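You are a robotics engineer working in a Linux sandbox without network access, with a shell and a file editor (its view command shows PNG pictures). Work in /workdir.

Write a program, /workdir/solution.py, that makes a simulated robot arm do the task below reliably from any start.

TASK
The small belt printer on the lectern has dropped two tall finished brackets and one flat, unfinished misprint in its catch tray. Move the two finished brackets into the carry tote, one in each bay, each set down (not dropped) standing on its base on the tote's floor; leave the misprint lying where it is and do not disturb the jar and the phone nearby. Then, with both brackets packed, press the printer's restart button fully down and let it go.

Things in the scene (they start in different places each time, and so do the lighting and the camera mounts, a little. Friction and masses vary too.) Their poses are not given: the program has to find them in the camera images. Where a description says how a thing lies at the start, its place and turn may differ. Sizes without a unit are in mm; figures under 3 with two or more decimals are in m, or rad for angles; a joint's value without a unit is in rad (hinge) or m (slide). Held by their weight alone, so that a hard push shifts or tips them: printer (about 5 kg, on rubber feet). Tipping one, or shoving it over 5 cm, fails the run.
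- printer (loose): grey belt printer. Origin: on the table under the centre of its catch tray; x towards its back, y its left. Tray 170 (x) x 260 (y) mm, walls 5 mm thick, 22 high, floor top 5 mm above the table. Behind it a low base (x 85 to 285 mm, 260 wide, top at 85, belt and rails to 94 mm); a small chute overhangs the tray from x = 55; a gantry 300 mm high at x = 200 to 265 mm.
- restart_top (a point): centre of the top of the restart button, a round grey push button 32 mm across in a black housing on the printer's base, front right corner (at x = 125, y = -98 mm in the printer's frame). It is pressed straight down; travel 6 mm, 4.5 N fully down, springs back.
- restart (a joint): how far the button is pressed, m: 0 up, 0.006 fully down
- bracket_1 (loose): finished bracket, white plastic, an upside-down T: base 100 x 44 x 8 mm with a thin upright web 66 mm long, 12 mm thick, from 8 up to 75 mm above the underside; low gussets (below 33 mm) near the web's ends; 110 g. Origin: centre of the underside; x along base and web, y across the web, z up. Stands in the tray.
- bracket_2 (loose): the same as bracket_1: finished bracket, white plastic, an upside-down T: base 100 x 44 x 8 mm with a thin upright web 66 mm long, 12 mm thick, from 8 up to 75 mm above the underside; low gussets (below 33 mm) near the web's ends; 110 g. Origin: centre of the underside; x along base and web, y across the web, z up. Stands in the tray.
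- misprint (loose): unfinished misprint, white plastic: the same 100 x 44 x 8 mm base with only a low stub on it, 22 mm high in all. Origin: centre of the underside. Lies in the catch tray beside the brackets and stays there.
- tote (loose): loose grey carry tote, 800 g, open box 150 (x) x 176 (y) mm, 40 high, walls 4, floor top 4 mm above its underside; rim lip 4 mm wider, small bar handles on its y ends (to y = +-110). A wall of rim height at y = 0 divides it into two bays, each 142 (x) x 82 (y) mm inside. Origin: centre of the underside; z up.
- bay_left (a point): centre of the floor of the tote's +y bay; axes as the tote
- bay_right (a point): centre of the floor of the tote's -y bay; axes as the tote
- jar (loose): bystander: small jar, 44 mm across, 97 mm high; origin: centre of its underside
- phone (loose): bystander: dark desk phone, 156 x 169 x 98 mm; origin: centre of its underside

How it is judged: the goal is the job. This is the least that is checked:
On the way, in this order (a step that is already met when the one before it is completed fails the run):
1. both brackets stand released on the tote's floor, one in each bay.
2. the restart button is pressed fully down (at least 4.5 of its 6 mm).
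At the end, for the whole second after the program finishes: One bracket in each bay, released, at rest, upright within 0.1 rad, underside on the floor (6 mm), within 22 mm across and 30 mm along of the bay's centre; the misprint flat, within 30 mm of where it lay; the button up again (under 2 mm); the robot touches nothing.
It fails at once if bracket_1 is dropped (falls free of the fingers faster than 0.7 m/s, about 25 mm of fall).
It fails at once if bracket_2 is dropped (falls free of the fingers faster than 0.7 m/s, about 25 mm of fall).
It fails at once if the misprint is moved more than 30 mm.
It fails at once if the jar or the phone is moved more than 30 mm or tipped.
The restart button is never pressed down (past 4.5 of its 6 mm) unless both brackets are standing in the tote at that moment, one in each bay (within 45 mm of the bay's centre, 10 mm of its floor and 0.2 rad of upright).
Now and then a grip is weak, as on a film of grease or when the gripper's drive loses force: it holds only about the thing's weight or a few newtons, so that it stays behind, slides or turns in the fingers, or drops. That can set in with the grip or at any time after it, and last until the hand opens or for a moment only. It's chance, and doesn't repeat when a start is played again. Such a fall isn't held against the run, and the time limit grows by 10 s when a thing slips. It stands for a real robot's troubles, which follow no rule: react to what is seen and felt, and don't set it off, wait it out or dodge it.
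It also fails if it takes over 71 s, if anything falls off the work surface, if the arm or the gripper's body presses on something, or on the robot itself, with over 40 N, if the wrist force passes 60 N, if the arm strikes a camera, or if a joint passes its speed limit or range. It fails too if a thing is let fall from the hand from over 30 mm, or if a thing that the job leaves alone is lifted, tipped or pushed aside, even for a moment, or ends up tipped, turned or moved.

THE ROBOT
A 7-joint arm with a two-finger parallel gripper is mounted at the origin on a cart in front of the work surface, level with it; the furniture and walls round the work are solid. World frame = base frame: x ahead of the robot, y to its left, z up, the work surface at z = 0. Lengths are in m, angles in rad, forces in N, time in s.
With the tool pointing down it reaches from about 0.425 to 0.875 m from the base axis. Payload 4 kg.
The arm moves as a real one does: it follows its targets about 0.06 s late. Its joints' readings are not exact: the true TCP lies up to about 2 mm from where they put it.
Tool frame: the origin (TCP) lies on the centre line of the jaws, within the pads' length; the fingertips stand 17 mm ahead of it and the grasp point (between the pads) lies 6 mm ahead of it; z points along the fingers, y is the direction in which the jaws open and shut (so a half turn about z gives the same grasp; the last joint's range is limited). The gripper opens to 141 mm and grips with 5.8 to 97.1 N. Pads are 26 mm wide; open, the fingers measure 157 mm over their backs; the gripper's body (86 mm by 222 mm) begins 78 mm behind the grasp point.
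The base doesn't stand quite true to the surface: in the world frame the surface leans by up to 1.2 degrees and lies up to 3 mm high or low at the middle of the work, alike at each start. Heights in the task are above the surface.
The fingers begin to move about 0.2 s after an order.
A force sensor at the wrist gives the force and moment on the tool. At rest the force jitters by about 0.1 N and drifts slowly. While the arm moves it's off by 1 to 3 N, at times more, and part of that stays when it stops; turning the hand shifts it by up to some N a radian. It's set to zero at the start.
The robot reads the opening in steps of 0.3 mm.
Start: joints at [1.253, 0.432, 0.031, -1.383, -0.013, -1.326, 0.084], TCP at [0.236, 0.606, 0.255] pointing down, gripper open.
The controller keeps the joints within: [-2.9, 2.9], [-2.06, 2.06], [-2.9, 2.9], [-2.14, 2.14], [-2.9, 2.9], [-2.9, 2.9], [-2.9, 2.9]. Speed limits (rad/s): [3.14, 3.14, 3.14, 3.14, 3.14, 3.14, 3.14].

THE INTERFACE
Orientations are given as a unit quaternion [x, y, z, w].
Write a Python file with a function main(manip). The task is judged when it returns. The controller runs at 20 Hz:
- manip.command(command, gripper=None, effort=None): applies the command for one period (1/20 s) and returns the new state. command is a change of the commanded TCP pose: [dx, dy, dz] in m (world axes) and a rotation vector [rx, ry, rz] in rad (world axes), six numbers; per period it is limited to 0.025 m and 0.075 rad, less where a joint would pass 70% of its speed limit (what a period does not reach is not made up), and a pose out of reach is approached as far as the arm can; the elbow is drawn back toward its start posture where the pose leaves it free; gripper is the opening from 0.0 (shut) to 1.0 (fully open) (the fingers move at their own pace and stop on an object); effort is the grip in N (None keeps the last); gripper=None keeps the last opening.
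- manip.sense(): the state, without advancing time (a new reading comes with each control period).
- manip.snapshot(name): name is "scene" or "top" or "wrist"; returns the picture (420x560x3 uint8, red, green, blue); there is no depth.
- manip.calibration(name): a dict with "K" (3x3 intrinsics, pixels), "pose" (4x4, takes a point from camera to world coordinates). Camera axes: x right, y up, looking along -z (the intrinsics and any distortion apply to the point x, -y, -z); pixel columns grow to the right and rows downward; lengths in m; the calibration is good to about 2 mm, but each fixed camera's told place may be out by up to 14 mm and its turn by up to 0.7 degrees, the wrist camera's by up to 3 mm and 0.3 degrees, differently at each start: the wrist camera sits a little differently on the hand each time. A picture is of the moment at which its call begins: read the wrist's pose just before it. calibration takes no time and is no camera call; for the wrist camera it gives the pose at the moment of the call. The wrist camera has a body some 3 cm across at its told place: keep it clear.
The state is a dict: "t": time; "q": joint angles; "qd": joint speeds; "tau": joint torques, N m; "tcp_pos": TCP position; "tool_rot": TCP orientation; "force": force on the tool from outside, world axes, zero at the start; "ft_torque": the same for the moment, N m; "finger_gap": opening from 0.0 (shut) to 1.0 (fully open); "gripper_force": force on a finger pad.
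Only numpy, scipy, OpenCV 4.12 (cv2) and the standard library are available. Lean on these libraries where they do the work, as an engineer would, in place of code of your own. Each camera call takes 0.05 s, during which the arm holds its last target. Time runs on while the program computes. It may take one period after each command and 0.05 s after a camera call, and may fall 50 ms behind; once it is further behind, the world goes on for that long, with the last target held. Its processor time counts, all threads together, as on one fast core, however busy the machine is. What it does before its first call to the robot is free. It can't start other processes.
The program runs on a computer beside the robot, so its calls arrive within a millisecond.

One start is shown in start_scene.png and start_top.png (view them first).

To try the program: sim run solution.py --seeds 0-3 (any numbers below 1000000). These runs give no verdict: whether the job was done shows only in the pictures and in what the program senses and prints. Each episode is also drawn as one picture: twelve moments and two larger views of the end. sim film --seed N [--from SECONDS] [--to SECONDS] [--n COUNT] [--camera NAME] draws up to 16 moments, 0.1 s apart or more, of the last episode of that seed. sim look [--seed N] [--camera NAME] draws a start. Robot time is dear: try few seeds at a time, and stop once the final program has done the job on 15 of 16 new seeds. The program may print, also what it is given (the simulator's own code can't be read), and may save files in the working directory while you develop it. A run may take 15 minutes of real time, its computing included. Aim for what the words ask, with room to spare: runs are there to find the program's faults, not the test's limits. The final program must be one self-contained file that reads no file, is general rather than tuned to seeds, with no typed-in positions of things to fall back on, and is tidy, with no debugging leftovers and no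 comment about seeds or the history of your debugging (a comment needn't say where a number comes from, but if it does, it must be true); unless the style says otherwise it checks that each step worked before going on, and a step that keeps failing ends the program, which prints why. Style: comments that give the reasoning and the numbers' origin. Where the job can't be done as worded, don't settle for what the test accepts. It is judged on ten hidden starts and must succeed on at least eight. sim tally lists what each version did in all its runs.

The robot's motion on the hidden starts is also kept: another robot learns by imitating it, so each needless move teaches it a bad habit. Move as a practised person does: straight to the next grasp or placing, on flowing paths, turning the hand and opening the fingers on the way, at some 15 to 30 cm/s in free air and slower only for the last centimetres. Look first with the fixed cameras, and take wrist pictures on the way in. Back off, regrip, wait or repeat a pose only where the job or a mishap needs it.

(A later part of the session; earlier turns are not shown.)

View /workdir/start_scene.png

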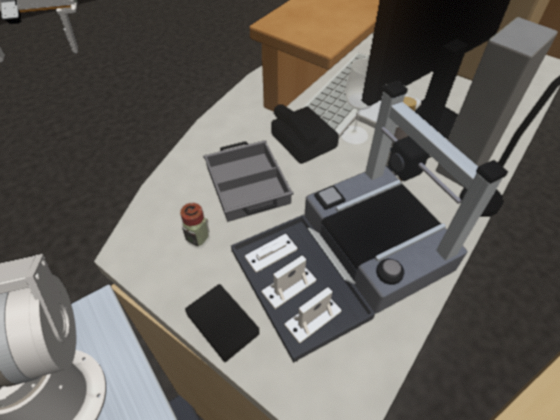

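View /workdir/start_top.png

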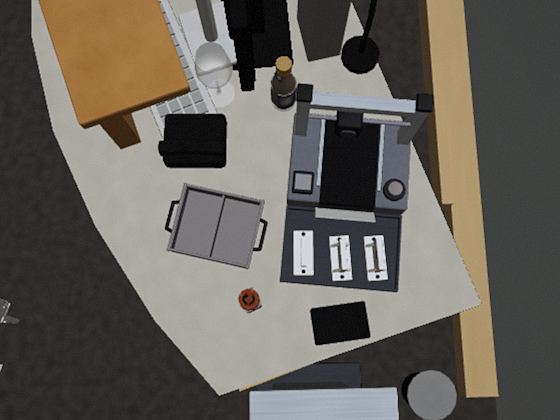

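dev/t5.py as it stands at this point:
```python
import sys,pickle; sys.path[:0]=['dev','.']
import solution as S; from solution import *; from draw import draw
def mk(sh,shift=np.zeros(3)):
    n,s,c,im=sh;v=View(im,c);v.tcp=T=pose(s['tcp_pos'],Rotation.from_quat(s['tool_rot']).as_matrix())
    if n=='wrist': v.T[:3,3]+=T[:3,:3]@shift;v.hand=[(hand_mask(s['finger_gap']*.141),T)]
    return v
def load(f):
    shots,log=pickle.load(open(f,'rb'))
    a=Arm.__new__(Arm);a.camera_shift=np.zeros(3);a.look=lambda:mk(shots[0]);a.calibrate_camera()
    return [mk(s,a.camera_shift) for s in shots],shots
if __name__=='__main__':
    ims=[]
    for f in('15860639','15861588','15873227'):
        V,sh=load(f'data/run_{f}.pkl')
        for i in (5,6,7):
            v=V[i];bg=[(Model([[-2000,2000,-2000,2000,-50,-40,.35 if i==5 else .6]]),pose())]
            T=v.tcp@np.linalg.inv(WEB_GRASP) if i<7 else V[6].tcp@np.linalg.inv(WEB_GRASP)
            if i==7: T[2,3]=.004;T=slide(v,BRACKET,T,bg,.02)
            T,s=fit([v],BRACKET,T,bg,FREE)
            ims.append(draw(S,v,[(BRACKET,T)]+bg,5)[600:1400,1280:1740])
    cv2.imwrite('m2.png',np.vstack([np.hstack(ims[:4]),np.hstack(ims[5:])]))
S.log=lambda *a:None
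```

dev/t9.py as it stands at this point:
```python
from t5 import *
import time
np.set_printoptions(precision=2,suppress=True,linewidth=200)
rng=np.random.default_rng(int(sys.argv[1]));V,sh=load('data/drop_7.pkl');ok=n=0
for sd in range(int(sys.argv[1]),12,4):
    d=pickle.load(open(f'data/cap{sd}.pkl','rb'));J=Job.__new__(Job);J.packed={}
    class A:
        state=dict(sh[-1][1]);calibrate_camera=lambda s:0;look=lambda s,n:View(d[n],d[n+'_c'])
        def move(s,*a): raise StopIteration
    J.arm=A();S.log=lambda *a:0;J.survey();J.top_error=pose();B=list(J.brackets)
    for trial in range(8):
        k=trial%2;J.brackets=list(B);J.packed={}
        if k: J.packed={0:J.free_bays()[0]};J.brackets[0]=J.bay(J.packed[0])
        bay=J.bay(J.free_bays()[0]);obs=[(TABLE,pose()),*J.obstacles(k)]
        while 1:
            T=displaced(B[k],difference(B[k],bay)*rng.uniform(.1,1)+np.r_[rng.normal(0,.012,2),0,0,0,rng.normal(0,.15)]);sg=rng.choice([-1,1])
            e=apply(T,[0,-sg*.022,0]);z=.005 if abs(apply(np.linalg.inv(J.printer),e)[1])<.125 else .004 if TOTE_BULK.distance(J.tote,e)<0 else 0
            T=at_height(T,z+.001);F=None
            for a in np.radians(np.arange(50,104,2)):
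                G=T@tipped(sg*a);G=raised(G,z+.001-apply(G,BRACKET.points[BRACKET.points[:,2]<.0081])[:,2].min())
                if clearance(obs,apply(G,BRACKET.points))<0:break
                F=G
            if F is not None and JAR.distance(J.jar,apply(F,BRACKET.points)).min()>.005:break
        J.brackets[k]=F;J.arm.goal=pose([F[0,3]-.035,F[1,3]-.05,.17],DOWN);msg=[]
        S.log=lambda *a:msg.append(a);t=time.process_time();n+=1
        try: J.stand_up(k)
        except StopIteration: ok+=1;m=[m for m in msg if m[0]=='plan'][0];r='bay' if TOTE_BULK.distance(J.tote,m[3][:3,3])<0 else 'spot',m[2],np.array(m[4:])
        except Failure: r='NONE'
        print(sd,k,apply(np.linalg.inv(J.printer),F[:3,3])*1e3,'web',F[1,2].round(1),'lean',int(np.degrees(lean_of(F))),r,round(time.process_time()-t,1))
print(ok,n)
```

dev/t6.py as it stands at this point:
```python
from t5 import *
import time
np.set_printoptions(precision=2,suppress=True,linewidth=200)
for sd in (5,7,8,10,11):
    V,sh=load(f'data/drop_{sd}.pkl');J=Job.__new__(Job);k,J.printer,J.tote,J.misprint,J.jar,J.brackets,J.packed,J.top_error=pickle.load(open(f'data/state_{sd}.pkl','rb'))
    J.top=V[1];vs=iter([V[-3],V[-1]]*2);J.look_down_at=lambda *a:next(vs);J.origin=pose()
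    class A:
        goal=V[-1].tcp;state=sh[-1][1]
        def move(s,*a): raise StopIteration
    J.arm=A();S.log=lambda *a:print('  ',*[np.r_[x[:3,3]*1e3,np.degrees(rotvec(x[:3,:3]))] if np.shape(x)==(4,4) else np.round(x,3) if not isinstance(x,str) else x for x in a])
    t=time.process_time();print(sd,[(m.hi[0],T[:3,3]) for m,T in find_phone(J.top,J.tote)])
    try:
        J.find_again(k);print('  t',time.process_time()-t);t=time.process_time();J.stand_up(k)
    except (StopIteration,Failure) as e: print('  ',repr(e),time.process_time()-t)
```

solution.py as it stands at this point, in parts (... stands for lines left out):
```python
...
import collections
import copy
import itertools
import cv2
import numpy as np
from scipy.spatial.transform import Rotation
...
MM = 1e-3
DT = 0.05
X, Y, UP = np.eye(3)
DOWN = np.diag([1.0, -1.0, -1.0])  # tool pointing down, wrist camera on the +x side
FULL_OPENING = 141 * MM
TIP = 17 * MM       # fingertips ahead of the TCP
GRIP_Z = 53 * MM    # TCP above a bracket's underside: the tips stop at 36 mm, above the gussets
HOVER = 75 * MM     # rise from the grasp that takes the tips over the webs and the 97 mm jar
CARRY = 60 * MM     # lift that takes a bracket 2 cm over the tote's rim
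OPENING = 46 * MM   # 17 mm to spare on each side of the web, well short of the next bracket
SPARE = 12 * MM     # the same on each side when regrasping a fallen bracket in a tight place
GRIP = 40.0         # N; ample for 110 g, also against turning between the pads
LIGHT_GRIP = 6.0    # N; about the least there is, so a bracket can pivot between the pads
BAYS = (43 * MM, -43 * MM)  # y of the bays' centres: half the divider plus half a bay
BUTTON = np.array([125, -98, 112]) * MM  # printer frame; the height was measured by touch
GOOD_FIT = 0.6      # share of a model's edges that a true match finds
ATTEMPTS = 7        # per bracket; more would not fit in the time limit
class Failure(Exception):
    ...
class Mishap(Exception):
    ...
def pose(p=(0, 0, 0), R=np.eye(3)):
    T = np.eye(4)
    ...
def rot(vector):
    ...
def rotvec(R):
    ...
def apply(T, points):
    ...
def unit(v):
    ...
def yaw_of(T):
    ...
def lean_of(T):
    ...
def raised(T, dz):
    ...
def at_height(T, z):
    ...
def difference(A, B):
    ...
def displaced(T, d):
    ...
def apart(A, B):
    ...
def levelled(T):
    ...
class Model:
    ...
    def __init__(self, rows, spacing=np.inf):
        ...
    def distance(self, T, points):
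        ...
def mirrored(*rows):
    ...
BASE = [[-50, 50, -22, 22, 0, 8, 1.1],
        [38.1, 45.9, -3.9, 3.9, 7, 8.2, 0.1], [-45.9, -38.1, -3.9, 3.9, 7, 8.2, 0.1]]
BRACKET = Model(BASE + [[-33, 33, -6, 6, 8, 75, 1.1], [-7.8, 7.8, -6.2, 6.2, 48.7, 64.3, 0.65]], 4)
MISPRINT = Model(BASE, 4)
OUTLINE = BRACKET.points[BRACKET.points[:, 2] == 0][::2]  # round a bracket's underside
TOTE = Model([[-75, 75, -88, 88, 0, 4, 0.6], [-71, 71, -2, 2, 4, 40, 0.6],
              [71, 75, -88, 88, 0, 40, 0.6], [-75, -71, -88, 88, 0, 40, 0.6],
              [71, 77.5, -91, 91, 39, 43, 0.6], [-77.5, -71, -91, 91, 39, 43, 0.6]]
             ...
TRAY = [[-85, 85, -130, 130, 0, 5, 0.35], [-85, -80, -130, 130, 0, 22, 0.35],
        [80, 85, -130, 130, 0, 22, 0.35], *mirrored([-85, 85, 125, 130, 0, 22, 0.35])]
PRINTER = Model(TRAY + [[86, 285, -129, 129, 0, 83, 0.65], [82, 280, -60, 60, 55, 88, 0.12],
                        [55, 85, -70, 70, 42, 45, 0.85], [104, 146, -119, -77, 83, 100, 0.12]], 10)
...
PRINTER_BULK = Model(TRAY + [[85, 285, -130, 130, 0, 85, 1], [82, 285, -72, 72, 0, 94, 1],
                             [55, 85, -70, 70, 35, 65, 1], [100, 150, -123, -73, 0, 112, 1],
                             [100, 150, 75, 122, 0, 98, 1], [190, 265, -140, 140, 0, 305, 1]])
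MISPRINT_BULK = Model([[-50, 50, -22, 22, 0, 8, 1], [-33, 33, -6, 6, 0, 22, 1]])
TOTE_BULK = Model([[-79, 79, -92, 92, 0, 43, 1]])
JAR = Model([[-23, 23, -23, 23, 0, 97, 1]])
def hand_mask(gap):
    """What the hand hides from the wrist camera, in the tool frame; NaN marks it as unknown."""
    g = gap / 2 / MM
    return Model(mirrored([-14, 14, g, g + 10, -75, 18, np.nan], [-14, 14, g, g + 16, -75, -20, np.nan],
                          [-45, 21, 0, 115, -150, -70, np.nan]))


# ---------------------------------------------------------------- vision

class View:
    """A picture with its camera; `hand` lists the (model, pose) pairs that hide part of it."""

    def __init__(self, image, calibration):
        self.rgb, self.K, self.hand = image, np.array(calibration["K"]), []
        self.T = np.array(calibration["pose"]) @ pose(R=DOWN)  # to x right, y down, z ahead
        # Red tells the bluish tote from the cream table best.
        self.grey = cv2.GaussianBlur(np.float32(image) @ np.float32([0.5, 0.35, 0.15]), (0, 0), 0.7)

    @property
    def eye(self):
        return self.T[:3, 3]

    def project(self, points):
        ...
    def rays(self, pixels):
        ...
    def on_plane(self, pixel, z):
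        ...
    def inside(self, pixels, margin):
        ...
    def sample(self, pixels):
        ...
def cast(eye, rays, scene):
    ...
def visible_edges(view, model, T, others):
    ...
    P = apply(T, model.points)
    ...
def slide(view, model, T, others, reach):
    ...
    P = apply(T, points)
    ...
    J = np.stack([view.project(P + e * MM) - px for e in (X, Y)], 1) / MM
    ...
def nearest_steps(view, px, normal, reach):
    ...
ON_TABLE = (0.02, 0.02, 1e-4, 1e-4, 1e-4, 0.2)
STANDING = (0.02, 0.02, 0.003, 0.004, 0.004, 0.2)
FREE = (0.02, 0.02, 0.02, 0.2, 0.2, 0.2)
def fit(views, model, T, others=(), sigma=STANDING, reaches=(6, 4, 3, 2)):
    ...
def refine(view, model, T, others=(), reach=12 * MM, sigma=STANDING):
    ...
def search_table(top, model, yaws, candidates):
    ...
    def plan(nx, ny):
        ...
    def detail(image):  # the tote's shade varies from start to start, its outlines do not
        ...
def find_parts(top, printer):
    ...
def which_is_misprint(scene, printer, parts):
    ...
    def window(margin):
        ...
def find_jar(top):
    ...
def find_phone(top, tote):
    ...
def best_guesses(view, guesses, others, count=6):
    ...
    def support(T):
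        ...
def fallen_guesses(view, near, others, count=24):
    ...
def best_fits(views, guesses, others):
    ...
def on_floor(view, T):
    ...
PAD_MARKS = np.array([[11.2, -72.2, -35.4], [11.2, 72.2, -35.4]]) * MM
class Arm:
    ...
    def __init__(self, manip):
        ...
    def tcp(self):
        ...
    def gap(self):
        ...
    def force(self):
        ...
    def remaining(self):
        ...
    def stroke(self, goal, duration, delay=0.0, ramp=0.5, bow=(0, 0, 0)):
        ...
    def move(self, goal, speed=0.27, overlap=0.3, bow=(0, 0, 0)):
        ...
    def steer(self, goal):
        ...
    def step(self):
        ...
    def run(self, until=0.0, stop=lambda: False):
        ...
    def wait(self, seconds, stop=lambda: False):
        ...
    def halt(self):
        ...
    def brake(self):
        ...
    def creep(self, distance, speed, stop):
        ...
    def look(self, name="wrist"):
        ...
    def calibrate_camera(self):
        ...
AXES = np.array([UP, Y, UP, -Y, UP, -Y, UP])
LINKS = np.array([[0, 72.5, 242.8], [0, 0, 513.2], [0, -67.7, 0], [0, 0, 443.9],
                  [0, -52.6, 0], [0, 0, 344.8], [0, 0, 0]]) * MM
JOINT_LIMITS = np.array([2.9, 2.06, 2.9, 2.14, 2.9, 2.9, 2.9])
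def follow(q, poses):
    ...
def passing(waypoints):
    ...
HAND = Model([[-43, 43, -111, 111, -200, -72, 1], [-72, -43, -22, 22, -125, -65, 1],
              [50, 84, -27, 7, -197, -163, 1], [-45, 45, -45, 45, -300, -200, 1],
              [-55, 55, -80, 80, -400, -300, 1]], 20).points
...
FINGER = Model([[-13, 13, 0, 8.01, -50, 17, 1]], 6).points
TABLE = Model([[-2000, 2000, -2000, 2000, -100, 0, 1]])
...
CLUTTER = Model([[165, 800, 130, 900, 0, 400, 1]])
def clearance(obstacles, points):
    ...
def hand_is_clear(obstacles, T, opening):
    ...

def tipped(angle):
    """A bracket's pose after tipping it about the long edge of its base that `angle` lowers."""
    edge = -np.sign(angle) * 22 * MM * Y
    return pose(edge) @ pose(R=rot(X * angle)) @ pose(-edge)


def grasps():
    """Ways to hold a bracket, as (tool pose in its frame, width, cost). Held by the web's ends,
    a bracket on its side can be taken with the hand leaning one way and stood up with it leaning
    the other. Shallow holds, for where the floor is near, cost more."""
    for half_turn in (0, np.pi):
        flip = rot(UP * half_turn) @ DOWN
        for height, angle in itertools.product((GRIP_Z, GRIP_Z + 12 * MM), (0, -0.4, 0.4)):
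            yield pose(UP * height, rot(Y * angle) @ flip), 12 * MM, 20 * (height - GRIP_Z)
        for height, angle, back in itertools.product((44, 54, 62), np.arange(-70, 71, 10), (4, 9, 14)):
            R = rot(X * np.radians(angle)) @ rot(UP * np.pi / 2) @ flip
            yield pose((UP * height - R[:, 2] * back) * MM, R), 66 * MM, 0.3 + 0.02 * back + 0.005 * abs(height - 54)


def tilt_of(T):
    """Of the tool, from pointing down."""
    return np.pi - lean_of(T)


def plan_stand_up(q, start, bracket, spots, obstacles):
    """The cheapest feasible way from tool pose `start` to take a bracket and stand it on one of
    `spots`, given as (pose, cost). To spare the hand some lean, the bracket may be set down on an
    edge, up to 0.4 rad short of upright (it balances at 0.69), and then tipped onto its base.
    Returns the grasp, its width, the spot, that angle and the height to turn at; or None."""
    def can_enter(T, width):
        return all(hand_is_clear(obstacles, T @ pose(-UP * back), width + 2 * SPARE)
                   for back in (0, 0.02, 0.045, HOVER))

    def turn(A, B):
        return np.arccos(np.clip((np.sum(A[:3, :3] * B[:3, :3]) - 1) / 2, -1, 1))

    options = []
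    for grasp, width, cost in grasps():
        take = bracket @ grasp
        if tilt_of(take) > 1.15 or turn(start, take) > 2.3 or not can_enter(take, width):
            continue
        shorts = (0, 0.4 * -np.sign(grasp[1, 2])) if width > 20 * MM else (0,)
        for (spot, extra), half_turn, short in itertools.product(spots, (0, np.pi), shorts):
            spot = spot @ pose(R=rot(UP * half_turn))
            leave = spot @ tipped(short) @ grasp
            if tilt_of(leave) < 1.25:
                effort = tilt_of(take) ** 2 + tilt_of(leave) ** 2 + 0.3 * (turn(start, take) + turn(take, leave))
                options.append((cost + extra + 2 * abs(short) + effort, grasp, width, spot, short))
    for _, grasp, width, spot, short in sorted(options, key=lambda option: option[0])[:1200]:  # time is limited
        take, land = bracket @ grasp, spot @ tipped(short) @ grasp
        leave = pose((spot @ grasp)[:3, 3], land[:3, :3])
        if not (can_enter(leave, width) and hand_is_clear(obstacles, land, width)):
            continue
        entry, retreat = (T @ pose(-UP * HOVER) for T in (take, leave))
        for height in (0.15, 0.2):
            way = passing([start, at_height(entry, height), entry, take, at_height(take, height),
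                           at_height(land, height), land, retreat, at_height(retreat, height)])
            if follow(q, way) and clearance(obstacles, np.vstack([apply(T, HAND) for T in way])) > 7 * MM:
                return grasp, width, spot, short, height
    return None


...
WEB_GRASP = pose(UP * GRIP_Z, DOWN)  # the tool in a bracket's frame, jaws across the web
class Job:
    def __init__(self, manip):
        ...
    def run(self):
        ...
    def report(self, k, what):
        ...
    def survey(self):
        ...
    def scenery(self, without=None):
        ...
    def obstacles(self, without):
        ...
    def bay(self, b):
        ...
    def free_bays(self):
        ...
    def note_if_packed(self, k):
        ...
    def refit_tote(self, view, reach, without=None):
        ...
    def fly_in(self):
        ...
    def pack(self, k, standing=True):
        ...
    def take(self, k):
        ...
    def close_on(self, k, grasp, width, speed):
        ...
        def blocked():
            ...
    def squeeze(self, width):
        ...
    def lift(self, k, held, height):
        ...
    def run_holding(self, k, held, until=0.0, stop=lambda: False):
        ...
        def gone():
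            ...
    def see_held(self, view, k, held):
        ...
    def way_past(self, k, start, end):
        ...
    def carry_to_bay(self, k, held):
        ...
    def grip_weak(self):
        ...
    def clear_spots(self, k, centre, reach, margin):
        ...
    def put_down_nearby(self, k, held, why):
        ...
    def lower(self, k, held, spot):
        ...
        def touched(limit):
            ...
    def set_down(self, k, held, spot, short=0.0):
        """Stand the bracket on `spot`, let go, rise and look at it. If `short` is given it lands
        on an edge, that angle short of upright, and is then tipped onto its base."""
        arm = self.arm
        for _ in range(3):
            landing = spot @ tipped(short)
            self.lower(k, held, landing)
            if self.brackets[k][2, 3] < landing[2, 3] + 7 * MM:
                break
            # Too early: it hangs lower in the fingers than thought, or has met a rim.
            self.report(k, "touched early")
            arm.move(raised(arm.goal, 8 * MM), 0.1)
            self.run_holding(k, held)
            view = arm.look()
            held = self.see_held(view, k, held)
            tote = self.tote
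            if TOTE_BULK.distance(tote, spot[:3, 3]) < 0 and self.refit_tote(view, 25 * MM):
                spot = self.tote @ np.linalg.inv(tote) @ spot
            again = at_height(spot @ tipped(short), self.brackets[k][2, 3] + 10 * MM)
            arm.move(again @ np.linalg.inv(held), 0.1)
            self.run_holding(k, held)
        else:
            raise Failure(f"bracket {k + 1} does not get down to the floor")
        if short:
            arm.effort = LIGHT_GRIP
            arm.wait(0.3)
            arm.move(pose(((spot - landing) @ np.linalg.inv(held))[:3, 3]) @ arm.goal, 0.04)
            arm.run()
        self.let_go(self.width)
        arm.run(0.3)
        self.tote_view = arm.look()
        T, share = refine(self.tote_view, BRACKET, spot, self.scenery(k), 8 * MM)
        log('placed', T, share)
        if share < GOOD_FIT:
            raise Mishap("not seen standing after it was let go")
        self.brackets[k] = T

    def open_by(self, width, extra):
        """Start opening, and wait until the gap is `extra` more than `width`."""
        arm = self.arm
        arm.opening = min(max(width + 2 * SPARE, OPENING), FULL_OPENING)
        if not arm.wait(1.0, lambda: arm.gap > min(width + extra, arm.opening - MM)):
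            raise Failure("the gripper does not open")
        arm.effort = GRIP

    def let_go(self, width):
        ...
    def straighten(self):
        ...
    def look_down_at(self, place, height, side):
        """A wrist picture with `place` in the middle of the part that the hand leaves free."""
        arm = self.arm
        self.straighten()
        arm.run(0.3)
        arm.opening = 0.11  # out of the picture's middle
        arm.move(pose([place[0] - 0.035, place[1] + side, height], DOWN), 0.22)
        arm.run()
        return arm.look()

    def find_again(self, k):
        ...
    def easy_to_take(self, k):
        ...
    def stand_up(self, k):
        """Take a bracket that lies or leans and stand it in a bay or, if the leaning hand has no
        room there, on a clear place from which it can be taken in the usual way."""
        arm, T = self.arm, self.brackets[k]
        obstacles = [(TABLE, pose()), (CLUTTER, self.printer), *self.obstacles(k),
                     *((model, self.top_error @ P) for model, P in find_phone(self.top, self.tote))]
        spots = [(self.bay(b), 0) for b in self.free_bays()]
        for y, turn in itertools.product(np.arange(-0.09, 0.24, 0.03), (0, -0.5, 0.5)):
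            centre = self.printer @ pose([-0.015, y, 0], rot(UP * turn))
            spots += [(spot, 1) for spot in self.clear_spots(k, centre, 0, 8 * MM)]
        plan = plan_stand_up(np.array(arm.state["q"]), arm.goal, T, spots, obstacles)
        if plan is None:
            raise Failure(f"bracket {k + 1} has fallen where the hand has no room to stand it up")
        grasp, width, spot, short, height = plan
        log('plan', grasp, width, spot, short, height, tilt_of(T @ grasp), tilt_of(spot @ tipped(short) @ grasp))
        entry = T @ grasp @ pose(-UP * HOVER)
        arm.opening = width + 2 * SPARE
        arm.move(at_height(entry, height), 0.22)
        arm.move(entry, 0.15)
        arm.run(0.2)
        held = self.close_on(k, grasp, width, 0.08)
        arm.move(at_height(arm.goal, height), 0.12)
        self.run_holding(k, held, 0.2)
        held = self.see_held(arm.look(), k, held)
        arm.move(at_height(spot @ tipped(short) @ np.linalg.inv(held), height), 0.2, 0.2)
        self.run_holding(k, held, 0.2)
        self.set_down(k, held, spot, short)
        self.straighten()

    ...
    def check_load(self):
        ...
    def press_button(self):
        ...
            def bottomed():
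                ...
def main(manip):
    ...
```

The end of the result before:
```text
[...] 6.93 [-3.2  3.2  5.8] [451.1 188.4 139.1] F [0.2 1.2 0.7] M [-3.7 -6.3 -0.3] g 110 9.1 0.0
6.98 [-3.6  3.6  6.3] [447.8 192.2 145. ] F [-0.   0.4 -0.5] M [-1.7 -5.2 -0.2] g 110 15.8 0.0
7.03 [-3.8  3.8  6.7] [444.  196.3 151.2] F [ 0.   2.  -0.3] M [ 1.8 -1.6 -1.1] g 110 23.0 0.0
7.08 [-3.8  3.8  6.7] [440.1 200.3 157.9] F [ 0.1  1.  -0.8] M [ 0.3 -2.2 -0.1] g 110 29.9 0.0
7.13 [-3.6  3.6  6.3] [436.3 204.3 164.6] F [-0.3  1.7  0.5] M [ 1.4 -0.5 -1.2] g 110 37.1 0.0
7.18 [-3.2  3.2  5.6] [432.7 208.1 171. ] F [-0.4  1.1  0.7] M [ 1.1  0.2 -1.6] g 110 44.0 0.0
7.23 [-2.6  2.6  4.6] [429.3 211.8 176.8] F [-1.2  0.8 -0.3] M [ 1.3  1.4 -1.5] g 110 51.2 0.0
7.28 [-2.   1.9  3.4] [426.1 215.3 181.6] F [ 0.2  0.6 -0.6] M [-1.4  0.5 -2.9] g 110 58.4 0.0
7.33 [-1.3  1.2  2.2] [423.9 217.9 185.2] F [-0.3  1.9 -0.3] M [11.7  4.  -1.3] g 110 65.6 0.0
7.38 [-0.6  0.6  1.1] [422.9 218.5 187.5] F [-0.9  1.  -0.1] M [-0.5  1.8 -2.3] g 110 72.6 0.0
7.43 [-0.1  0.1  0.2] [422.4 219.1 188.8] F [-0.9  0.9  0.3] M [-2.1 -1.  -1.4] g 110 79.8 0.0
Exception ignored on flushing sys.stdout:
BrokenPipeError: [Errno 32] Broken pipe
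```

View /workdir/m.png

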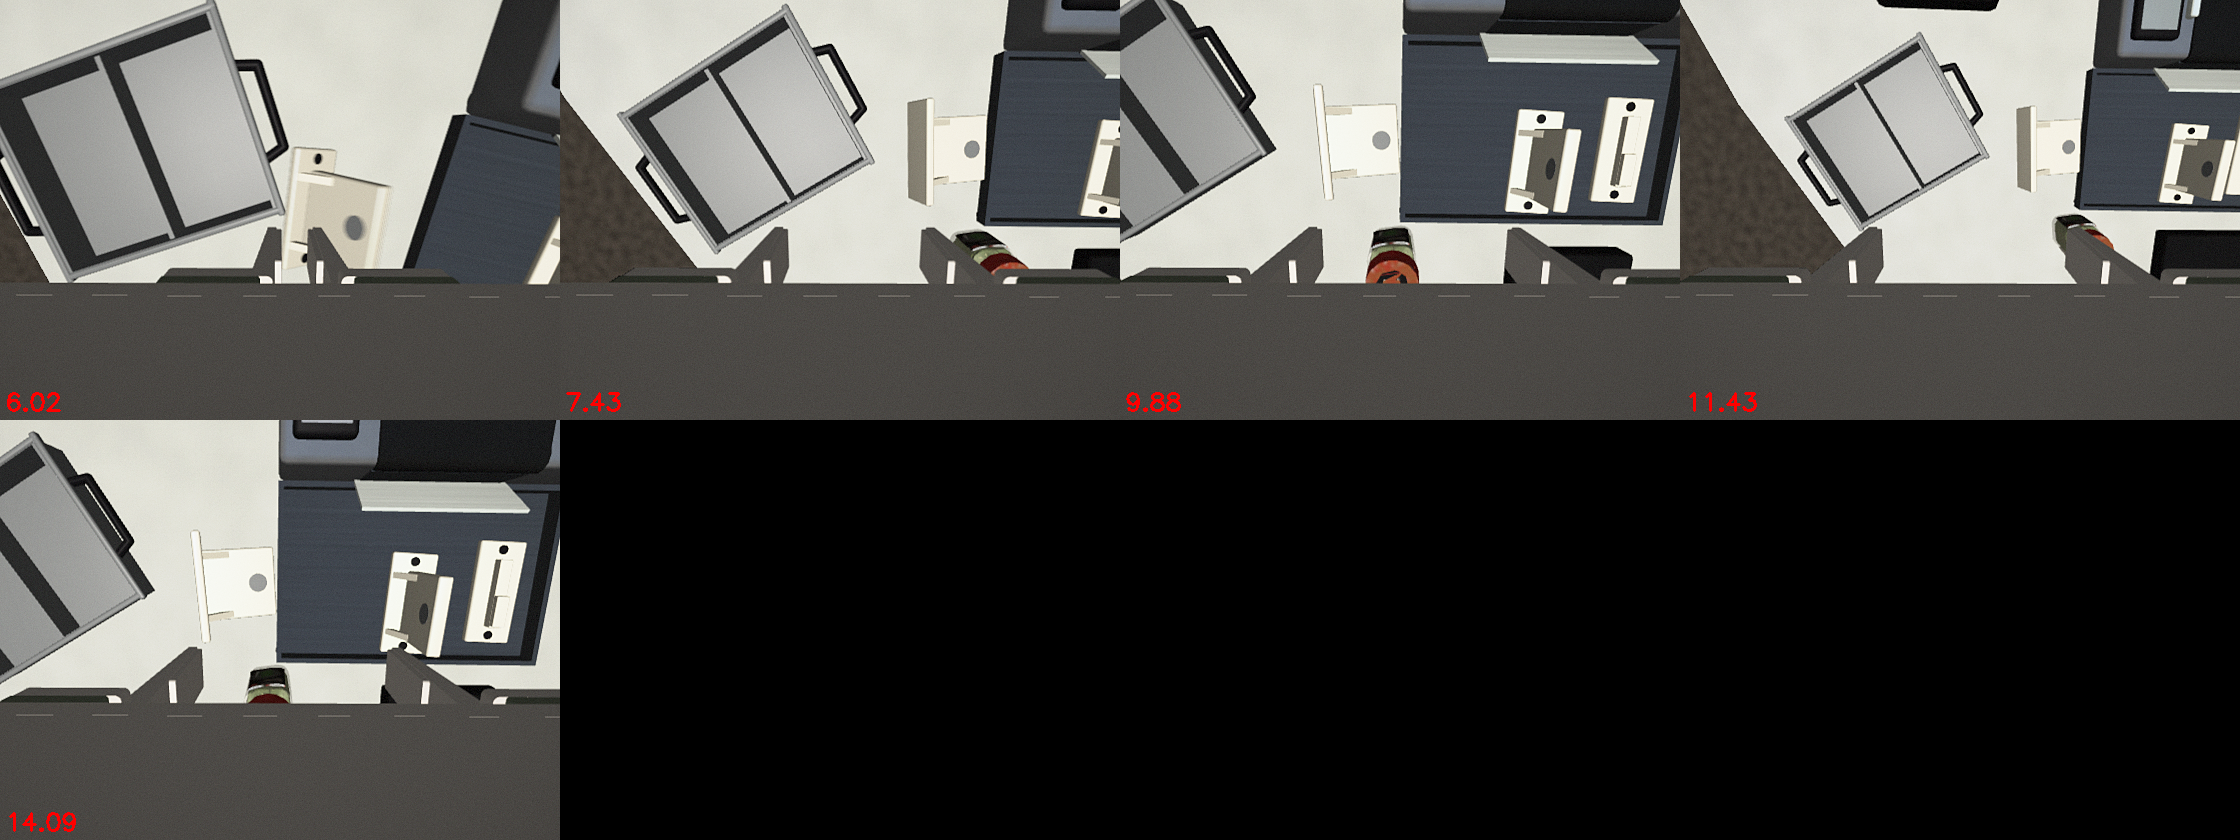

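```bash
cd /workdir; python3 - <<'E'
s=open('solution.py').read()
def R(a,b):
    global s
    assert s.count(a)==1,(a,s.count(a)); s=s.replace(a,b)
def between(a,b,new):
    global s
    i=s.index(a);j=s.index(b,i);s=s[:i]+new+s[j:]
R("""    @property
    def eye(self):""",'''    def boost_tint(self):
        """White plastic is hardly brighter than the table, but differs in tint: add that on."""
        rgb = cv2.GaussianBlur(np.float32(self.rgb), (0, 0), 0.9)
        table = np.median(rgb[self.grey > np.percentile(self.grey, 75)], axis=0)
        tint = np.linalg.norm(np.cross(rgb, unit(table)), axis=2)
        self.grey = self.grey + np.minimum(tint, 15) * np.clip(self.grey / table.mean(), 0, 1)
        return self

    @property
    def eye(self):''')
R("        arm.run()\n        return arm.look()","        arm.run()\n        return arm.look().boost_tint()")
R("""            yield pose((UP * height - R[:, 2] * back) * MM, R), 66 * MM, 0.3 + 0.02 * back + 0.005 * abs(height - 54)
""",'''            cost = 0.3 + 0.02 * back + 0.005 * abs(height - 54)
            yield pose((UP * height - R[:, 2] * back) * MM, R), 66 * MM, cost


def flange_grasps():
    """Pinches of the base's upper half, 12 mm deep, when the bracket lies on its side. They need
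    little room but cannot stand it up, as one finger is under the base."""
    for side, half_turn, angle in itertools.product((1, -1), (0, np.pi), (0, -0.2, 0.2)):
        R = rot(UP * angle) @ rot(X * side * np.pi / 2) @ rot(UP * half_turn)
        yield pose(np.array([0, side * 10, 4]) * MM - R[:, 2] * TIP, R), 8 * MM, abs(angle)
''')
R("def grasps():","def web_grasps():")
R("def plan_stand_up(q, start, bracket, spots, obstacles):","def plan_transfer(q, start, bracket, grasps, spots, obstacles):")
R("in grasps():","in grasps:")
R("to take a bracket and stand it on one of","to take a bracket and put it on one of")
between("        plan = plan_stand_up(","        grasp, width, spot, short","""        begin = np.array(arm.state["q"]), arm.goal, T
        plan = plan_transfer(*begin, web_grasps(), spots, obstacles)
        if plan is None:
            # Tipped by 1.08 rad and moved back 25 mm, its web lies just over a bay's wall.
            propped = [(self.bay(b) @ pose(Y * side * 25 * MM) @ tipped(side * 1.08), 0)
                       for b in self.free_bays() for side in (1, -1)]
            plan = plan_transfer(*begin, flange_grasps(), propped, obstacles)
        if plan is None:
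            raise Failure(f"bracket {k + 1} has fallen where the hand has no room to take it")
""")
R("""room there, on a clear place from which it can be taken in the usual way.""","""room there, on a clear place from which it can be taken in the usual way. If it lies too
        near the printer even for that, first prop it in a bay, where there is more room.""")
R("""        self.let_go(self.width)
        arm.run(0.3)
""","""        self.let_go(self.width)
        if lean_of(spot) > 0.5:
            raise Mishap("propped in a bay, to be stood up from there")
        arm.run(0.3)
""")
R("""            landing = spot @ tipped(short)
            self.lower""","""            landing = spot @ tipped(short)
            self.lower""")
R("    arm.opening = min(max(width + 2 * SPARE, OPENING), FULL_OPENING)","    arm.opening = OPENING if abs(width - 12 * MM) < 2 * MM else min(width + 2 * SPARE, FULL_OPENING)")
open('solution.py','w').write(s)
s=open('dev/t9.py').read()
s=s.replace("r='bay' if","r='PROP' if m[2]<.01 else 'bay' if")
open('dev/t9.py','w').write(s)
E
for i in 0 1 2 3; do OMP_NUM_THREADS=1 python3 dev/t9.py $i > dev/o$i.txt 2>&1 & done; wait; cat dev/o?.txt | grep -v "'bay'\|'spot'"
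cat > dev/t10.py <<'E'
from t5 import *
np.set_printoptions(precision=2,suppress=True,linewidth=200)
V,sh=load('data/drop_8.pkl')
k,P,To,M,J,B,pk,_=pickle.load(open(f'data/state_8.pkl','rb'))
sets=[(V[i],[(PRINTER,P),(TOTE,pose([.483,.3126,0],To[:3,:3])),(MISPRINT,M),(BRACKET,B[1])],np.array([.46,.185,0])) for i in (-4,-3,-2)]
for sd in (5,10,11):
    V,sh=load(f'data/drop_{sd}.pkl');k,P,To,M,J,B,pk,_=pickle.load(open(f'data/state_{sd}.pkl','rb'))
    sets.append((V[-3],[(PRINTER,P),(TOTE,To),(MISPRINT,M),(BRACKET,B[1-k])],B[k][:3,3]))
for v,oth,p in sets:
  for b in (0,1):
    if b: v.boost_tint()
    G=fallen_guesses(v,p,oth);F=[fit([v],BRACKET,g,oth,FREE) for g in G];T=max(F,key=lambda f:f[1])[0]
    print(b,np.array([f[1] for f in F]),T[:3,3]*1e3,T[:3,2])
E
OMP_NUM_THREADS=1 python3 dev/t10.py
```

```text
0 1 [-8.19  9.6  27.87] web 0.9 lean 84 NONE 0.1
0 1 [-15.53  20.    29.18] web -0.9 lean 102 NONE 0.2
0 1 [  1.59 -47.89  28.26] web -1.0 lean 92 NONE 5.9
0 1 [-7.55  3.92 27.94] web 1.0 lean 86 NONE 0.2
4 1 [ -9.61 -40.57  27.79] web 1.0 lean 82 NONE 2.0
8 1 [-14.73  51.12  27.98] web 1.0 lean 88 NONE 0.2
8 1 [-9.4  85.01 29.18] web -0.9 lean 102 NONE 0.1
8 1 [-4.56 29.01 29.18] web -1.0 lean 102 NONE 0.1
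8 1 [-7.72 85.19 29.18] web -1.0 lean 102 NONE 0.2
15 24
1 1 [-15.36  53.06  27.88] web -1.0 lean 84 NONE 0.9
1 1 [-20.37  56.44  27.88] web -1.0 lean 84 NONE 6.3
1 1 [-20.1  198.72  22.88] web -1.0 lean 84 NONE 0.2
5 1 [-17.29  43.75  29.18] web -1.0 lean 102 NONE 0.2
5 1 [ 1.32 23.61 29.18] web -1.0 lean 102 NONE 0.1
5 1 [-26.14  84.49  28.  ] web 1.0 lean 90 NONE 0.2
9 0 [ 13.81 112.58  27.98] web 1.0 lean 88 NONE 0.2
9 1 [123.24 250.45  25.39] web 0.9 lean 68 NONE 0.2
9 0 [ 3.51 13.63 29.18] web -0.9 lean 102 NONE 0.2
9 1 [ -4.91 -13.33  28.71] web 0.9 lean 96 NONE 0.2
9 1 [-10.24 -53.98  27.98] web -1.0 lean 88 NONE 17.2
9 0 [-23.35  26.1   29.18] web -1.0 lean 102 NONE 0.2
9 1 [-14.41 -59.86  27.98] web -1.0 lean 88 NONE 10.8
11 24
2 1 [-18.87 189.47  22.88] web -1.0 lean 84 NONE 0.2
2 1 [-12.43   1.76  28.  ] web -1.0 lean 90 NONE 7.7
2 1 [-22.41  -0.28  28.71] web -1.0 lean 96 NONE 0.2
6 0 [ 1.43 97.68 29.18] web -1.0 lean 102 NONE 0.1
6 1 [-11.45  17.16  29.18] web -0.9 lean 102 NONE 0.1
6 1 [-13.73  56.08  29.18] web -1.0 lean 102 NONE 0.2
6 1 [ -6.23 103.73  29.18] web -1.0 lean 102 NONE 0.2
10 1 [-25.57  88.43  28.  ] web 1.0 lean 90 NONE 13.1
16 24
3 1 [-15.84  77.51  27.98] web -0.9 lean 88 NONE 5.9
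3 0 [ 44.54 271.14  24.05] web 0.9 lean 59 NONE 0.2
3 1 [ 5.47 97.62 27.98] web 1.0 lean 88 NONE 0.2
3 0 [ 55.86 264.    24.77] web 0.9 lean 64 NONE 0.2
3 1 [-17.06   5.45  27.98] web -1.0 lean 88 NONE 5.2
3 0 [ 74.53 345.22  24.05] web 0.8 lean 59 NONE 0.2
3 1 [ 39.25 153.15  19.65] web 0.8 lean 58 NONE 0.2
7 1 [-27.26  59.55  27.99] web -0.9 lean 88 NONE 15.9
11 1 [-14.38 -38.2   29.18] web -0.9 lean 102 NONE 0.5
11 1 [-29.21 -47.36  27.99] web -1.0 lean 88 NONE 11.6
11 1 [-25.43 -58.78  27.99] web -1.0 lean 88 NONE 5.7
13 24
0 [0.29 0.27 0.76 0.52 0.32 0.62 0.3  0.34 0.2  0.66 0.52 0.46 0.29 0.3  0.31 0.18 0.02 0.23 0.5  0.73 0.1  0.38 0.95 0.34] [468.95 150.33  19.15] [ 0.05 -0.97 -0.22]
1 [0.27 0.28 0.62 0.29 0.   0.23 0.36 0.55 0.44 0.   0.33 0.25 0.34 0.16 0.19 0.75 0.26 0.02 0.95 0.38 0.1  0.5  0.08 0.11] [468.92 150.27  18.92] [ 0.05 -0.97 -0.22]
0 [0.22 0.32 0.42 0.53 0.46 0.49 0.2  0.8  0.52 0.33 0.43 0.36 0.64 0.28 0.16 0.19 0.25 0.11 0.49 0.48 0.   0.3  0.35 0.53] [471.45 149.9   34.25] [ 0.07 -0.96 -0.25]
1 [0.2  0.34 0.38 0.46 0.45 0.38 0.53 0.65 0.34 0.23 0.54 0.49 0.21 0.53 0.45 0.29 0.31 0.39 0.67 0.19 0.04 0.25 0.49 0.47] [456.7   97.19  62.19] [-0.28 -0.25 -0.93]
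0 [0.   0.93 0.25 0.41 0.41 0.25 0.   0.24 0.34 0.24 0.   0.07 0.42 0.4  0.   0.29 0.37 0.17 0.   0.   0.53 0.08 0.26 0.93] [468.39 150.42  16.66] [ 0.05 -0.97 -0.22]
1 [0.   0.92 0.21 0.28 0.29 0.   0.29 0.   0.08 0.33 0.23 0.   0.   0.42 0.28 0.   0.   0.   0.39 0.37 0.12 0.51 0.94 0.  ] [468.33 150.43  16.59] [ 0.05 -0.98 -0.22]
0 [0.9  0.9  0.79 0.68 0.81 0.47 0.49 0.38 0.   0.42 0.   0.55 0.   0.34 0.61 0.   0.   0.33 0.38 0.66 0.43 0.   0.   0.  ] [526.04 144.17  23.66] [-0.01 -0.99  0.12]
1 [0.9  0.91 0.79 0.69 0.73 0.44 0.49 0.   0.38 0.   0.32 0.4  0.04 0.42 0.55 0.36 0.61 0.67 0.   0.33 0.   0.32 0.   0.  ] [526.06 144.16  23.78] [-0.01 -0.99  0.12]
0 [0.49 0.68 0.85 0.77 0.89 0.75 0.4  0.61 0.4  0.31 0.68 0.36 0.36 0.41 0.41 0.3  0.57 0.55 0.4  0.41 0.49 0.49 0.59 0.34] [499.21 125.6   22.87] [ 0.16 -0.97  0.18]
1 [0.51 0.75 0.85 0.75 0.88 0.75 0.4  0.6  0.38 0.67 0.33 0.42 0.37 0.4  0.53 0.24 0.41 0.56 0.27 0.55 0.45 0.48 0.5  0.34] [499.29 125.61  22.92] [ 0.16 -0.97  0.17]
0 [0.99 0.65 0.59 0.5  0.39 0.51 0.66 0.38 0.47 0.61 0.38 0.53 0.32 0.22 0.39 0.52 0.53 0.5  0.69 0.53 0.86 0.39 0.56 0.67] [454.05 225.38   1.03] [-0.01 -0.01  1.  ]
1 [0.99 0.66 0.59 0.49 0.36 0.5  0.65 0.34 0.47 0.61 0.56 0.32 0.4  0.27 0.39 0.51 0.64 0.53 0.68 0.53 0.68 0.86 0.39 0.54] [454.02 225.38   0.92] [-0.01 -0.01  1.  ]
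```

```bash
cd /workdir; cat > dev/t11.py <<'E'
from t5 import *
np.set_printoptions(precision=2,suppress=True,linewidth=200)
V,sh=load('data/drop_8.pkl');J=Job.__new__(Job);k,J.printer,J.tote,J.misprint,J.jar,J.brackets,J.packed,J.top_error=pickle.load(open('data/state_8.pkl','rb'))
J.tote=pose([.483,.3126,0],J.tote[:3,:3]);oth=J.scenery(0)
G=fallen_guesses(V[-4],np.array([.46,.185,0]),oth);T=best_fits([V[-4],V[-3]],G,oth)[0][0]
ims=[]
for v in (V[-4],V[-3]):
    G=fallen_guesses(v,np.array([.46,.185,0]),oth);im=np.ascontiguousarray(cv2.resize(v.rgb[:300,:,::-1],None,fx=2,fy=2))
    for i,g in enumerate(G[:6]):
        for u in v.project(apply(g,visible_edges(v,BRACKET,g,[(Model([[-999,999,-999,999,-90,-80,.6]]),pose())])[0])): cv2.circle(im,tuple((u*2).astype(int).tolist()),1,[(0,0,255),(0,255,0),(255,0,0),(0,255,255),(255,0,255),(255,255,0)][i],-1)
    ims.append(im)
cv2.imwrite('m.png',np.vstack(ims))
obs=[(TABLE,pose()),(CLUTTER,J.printer),*J.obstacles(0)]
for g,w,c in flange_grasps():
    H=T@g
    if tilt_of(H)<1.15:
        print(H[:3,3],tilt_of(H),hand_is_clear(obs,H,w+.024))
        for b in (0,1):
          for side in(1,-1):
            for h in (0,np.pi):
                L=J.bay(b)@pose(Y*side*.025)@tipped(side*1.08)@pose(R=rot(UP*h))@g
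                if tilt_of(L)<1.25: print('   ',b,side,h,L[:3,3],round(tilt_of(L),2),hand_is_clear(obs,L,w+.024),follow(np.array(sh[-1][1]['q']),passing([V[-1].tcp,H,at_height(L,.15),L])))
E
python3 dev/t11.py
```

View /workdir/m.png

```text
[0.47 0.14 0.04] 0.2213349411665635 True
    0 1 0 [0.45 0.37 0.05] 0.49 False True
    0 -1 3.141592653589793 [0.47 0.33 0.05] 0.49 False True
    1 1 0 [0.49 0.29 0.05] 0.49 False True
    1 -1 3.141592653589793 [0.52 0.26 0.05] 0.49 False True
[0.47 0.14 0.04] 0.2954928880044516 True
    0 1 0 [0.45 0.37 0.05] 0.53 False True
    0 -1 3.141592653589793 [0.47 0.33 0.05] 0.53 False True
    1 1 0 [0.5  0.3  0.05] 0.53 False True
    1 -1 3.141592653589793 [0.51 0.25 0.05] 0.53 False True
[0.47 0.14 0.04] 0.2989118780529192 False
    0 1 0 [0.45 0.37 0.05] 0.53 False False
    0 -1 3.141592653589793 [0.48 0.33 0.05] 0.53 False False
    1 1 0 [0.49 0.29 0.05] 0.53 False False
    1 -1 3.141592653589793 [0.52 0.26 0.05] 0.53 False False
[0.47 0.14 0.04] 0.2213349411665635 True
    0 1 0 [0.45 0.37 0.05] 0.49 False False
    0 -1 3.141592653589793 [0.47 0.33 0.05] 0.49 False False
    1 1 0 [0.49 0.29 0.05] 0.49 False False
    1 -1 3.141592653589793 [0.52 0.26 0.05] 0.49 False False
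[0.47 0.14 0.04] 0.2954928880044516 True
    0 1 0 [0.45 0.37 0.05] 0.53 False False
    0 -1 3.141592653589793 [0.47 0.33 0.05] 0.53 False False
    1 1 0 [0.5  0.3  0.05] 0.53 False False
    1 -1 3.141592653589793 [0.51 0.25 0.05] 0.53 False False
[0.47 0.14 0.04] 0.2989118780529192 True
    0 1 0 [0.45 0.37 0.05] 0.53 False False
    0 -1 3.141592653589793 [0.48 0.33 0.05] 0.53 False False
    1 1 0 [0.49 0.29 0.05] 0.53 False False
    1 -1 3.141592653589793 [0.52 0.26 0.05] 0.53 False False
```

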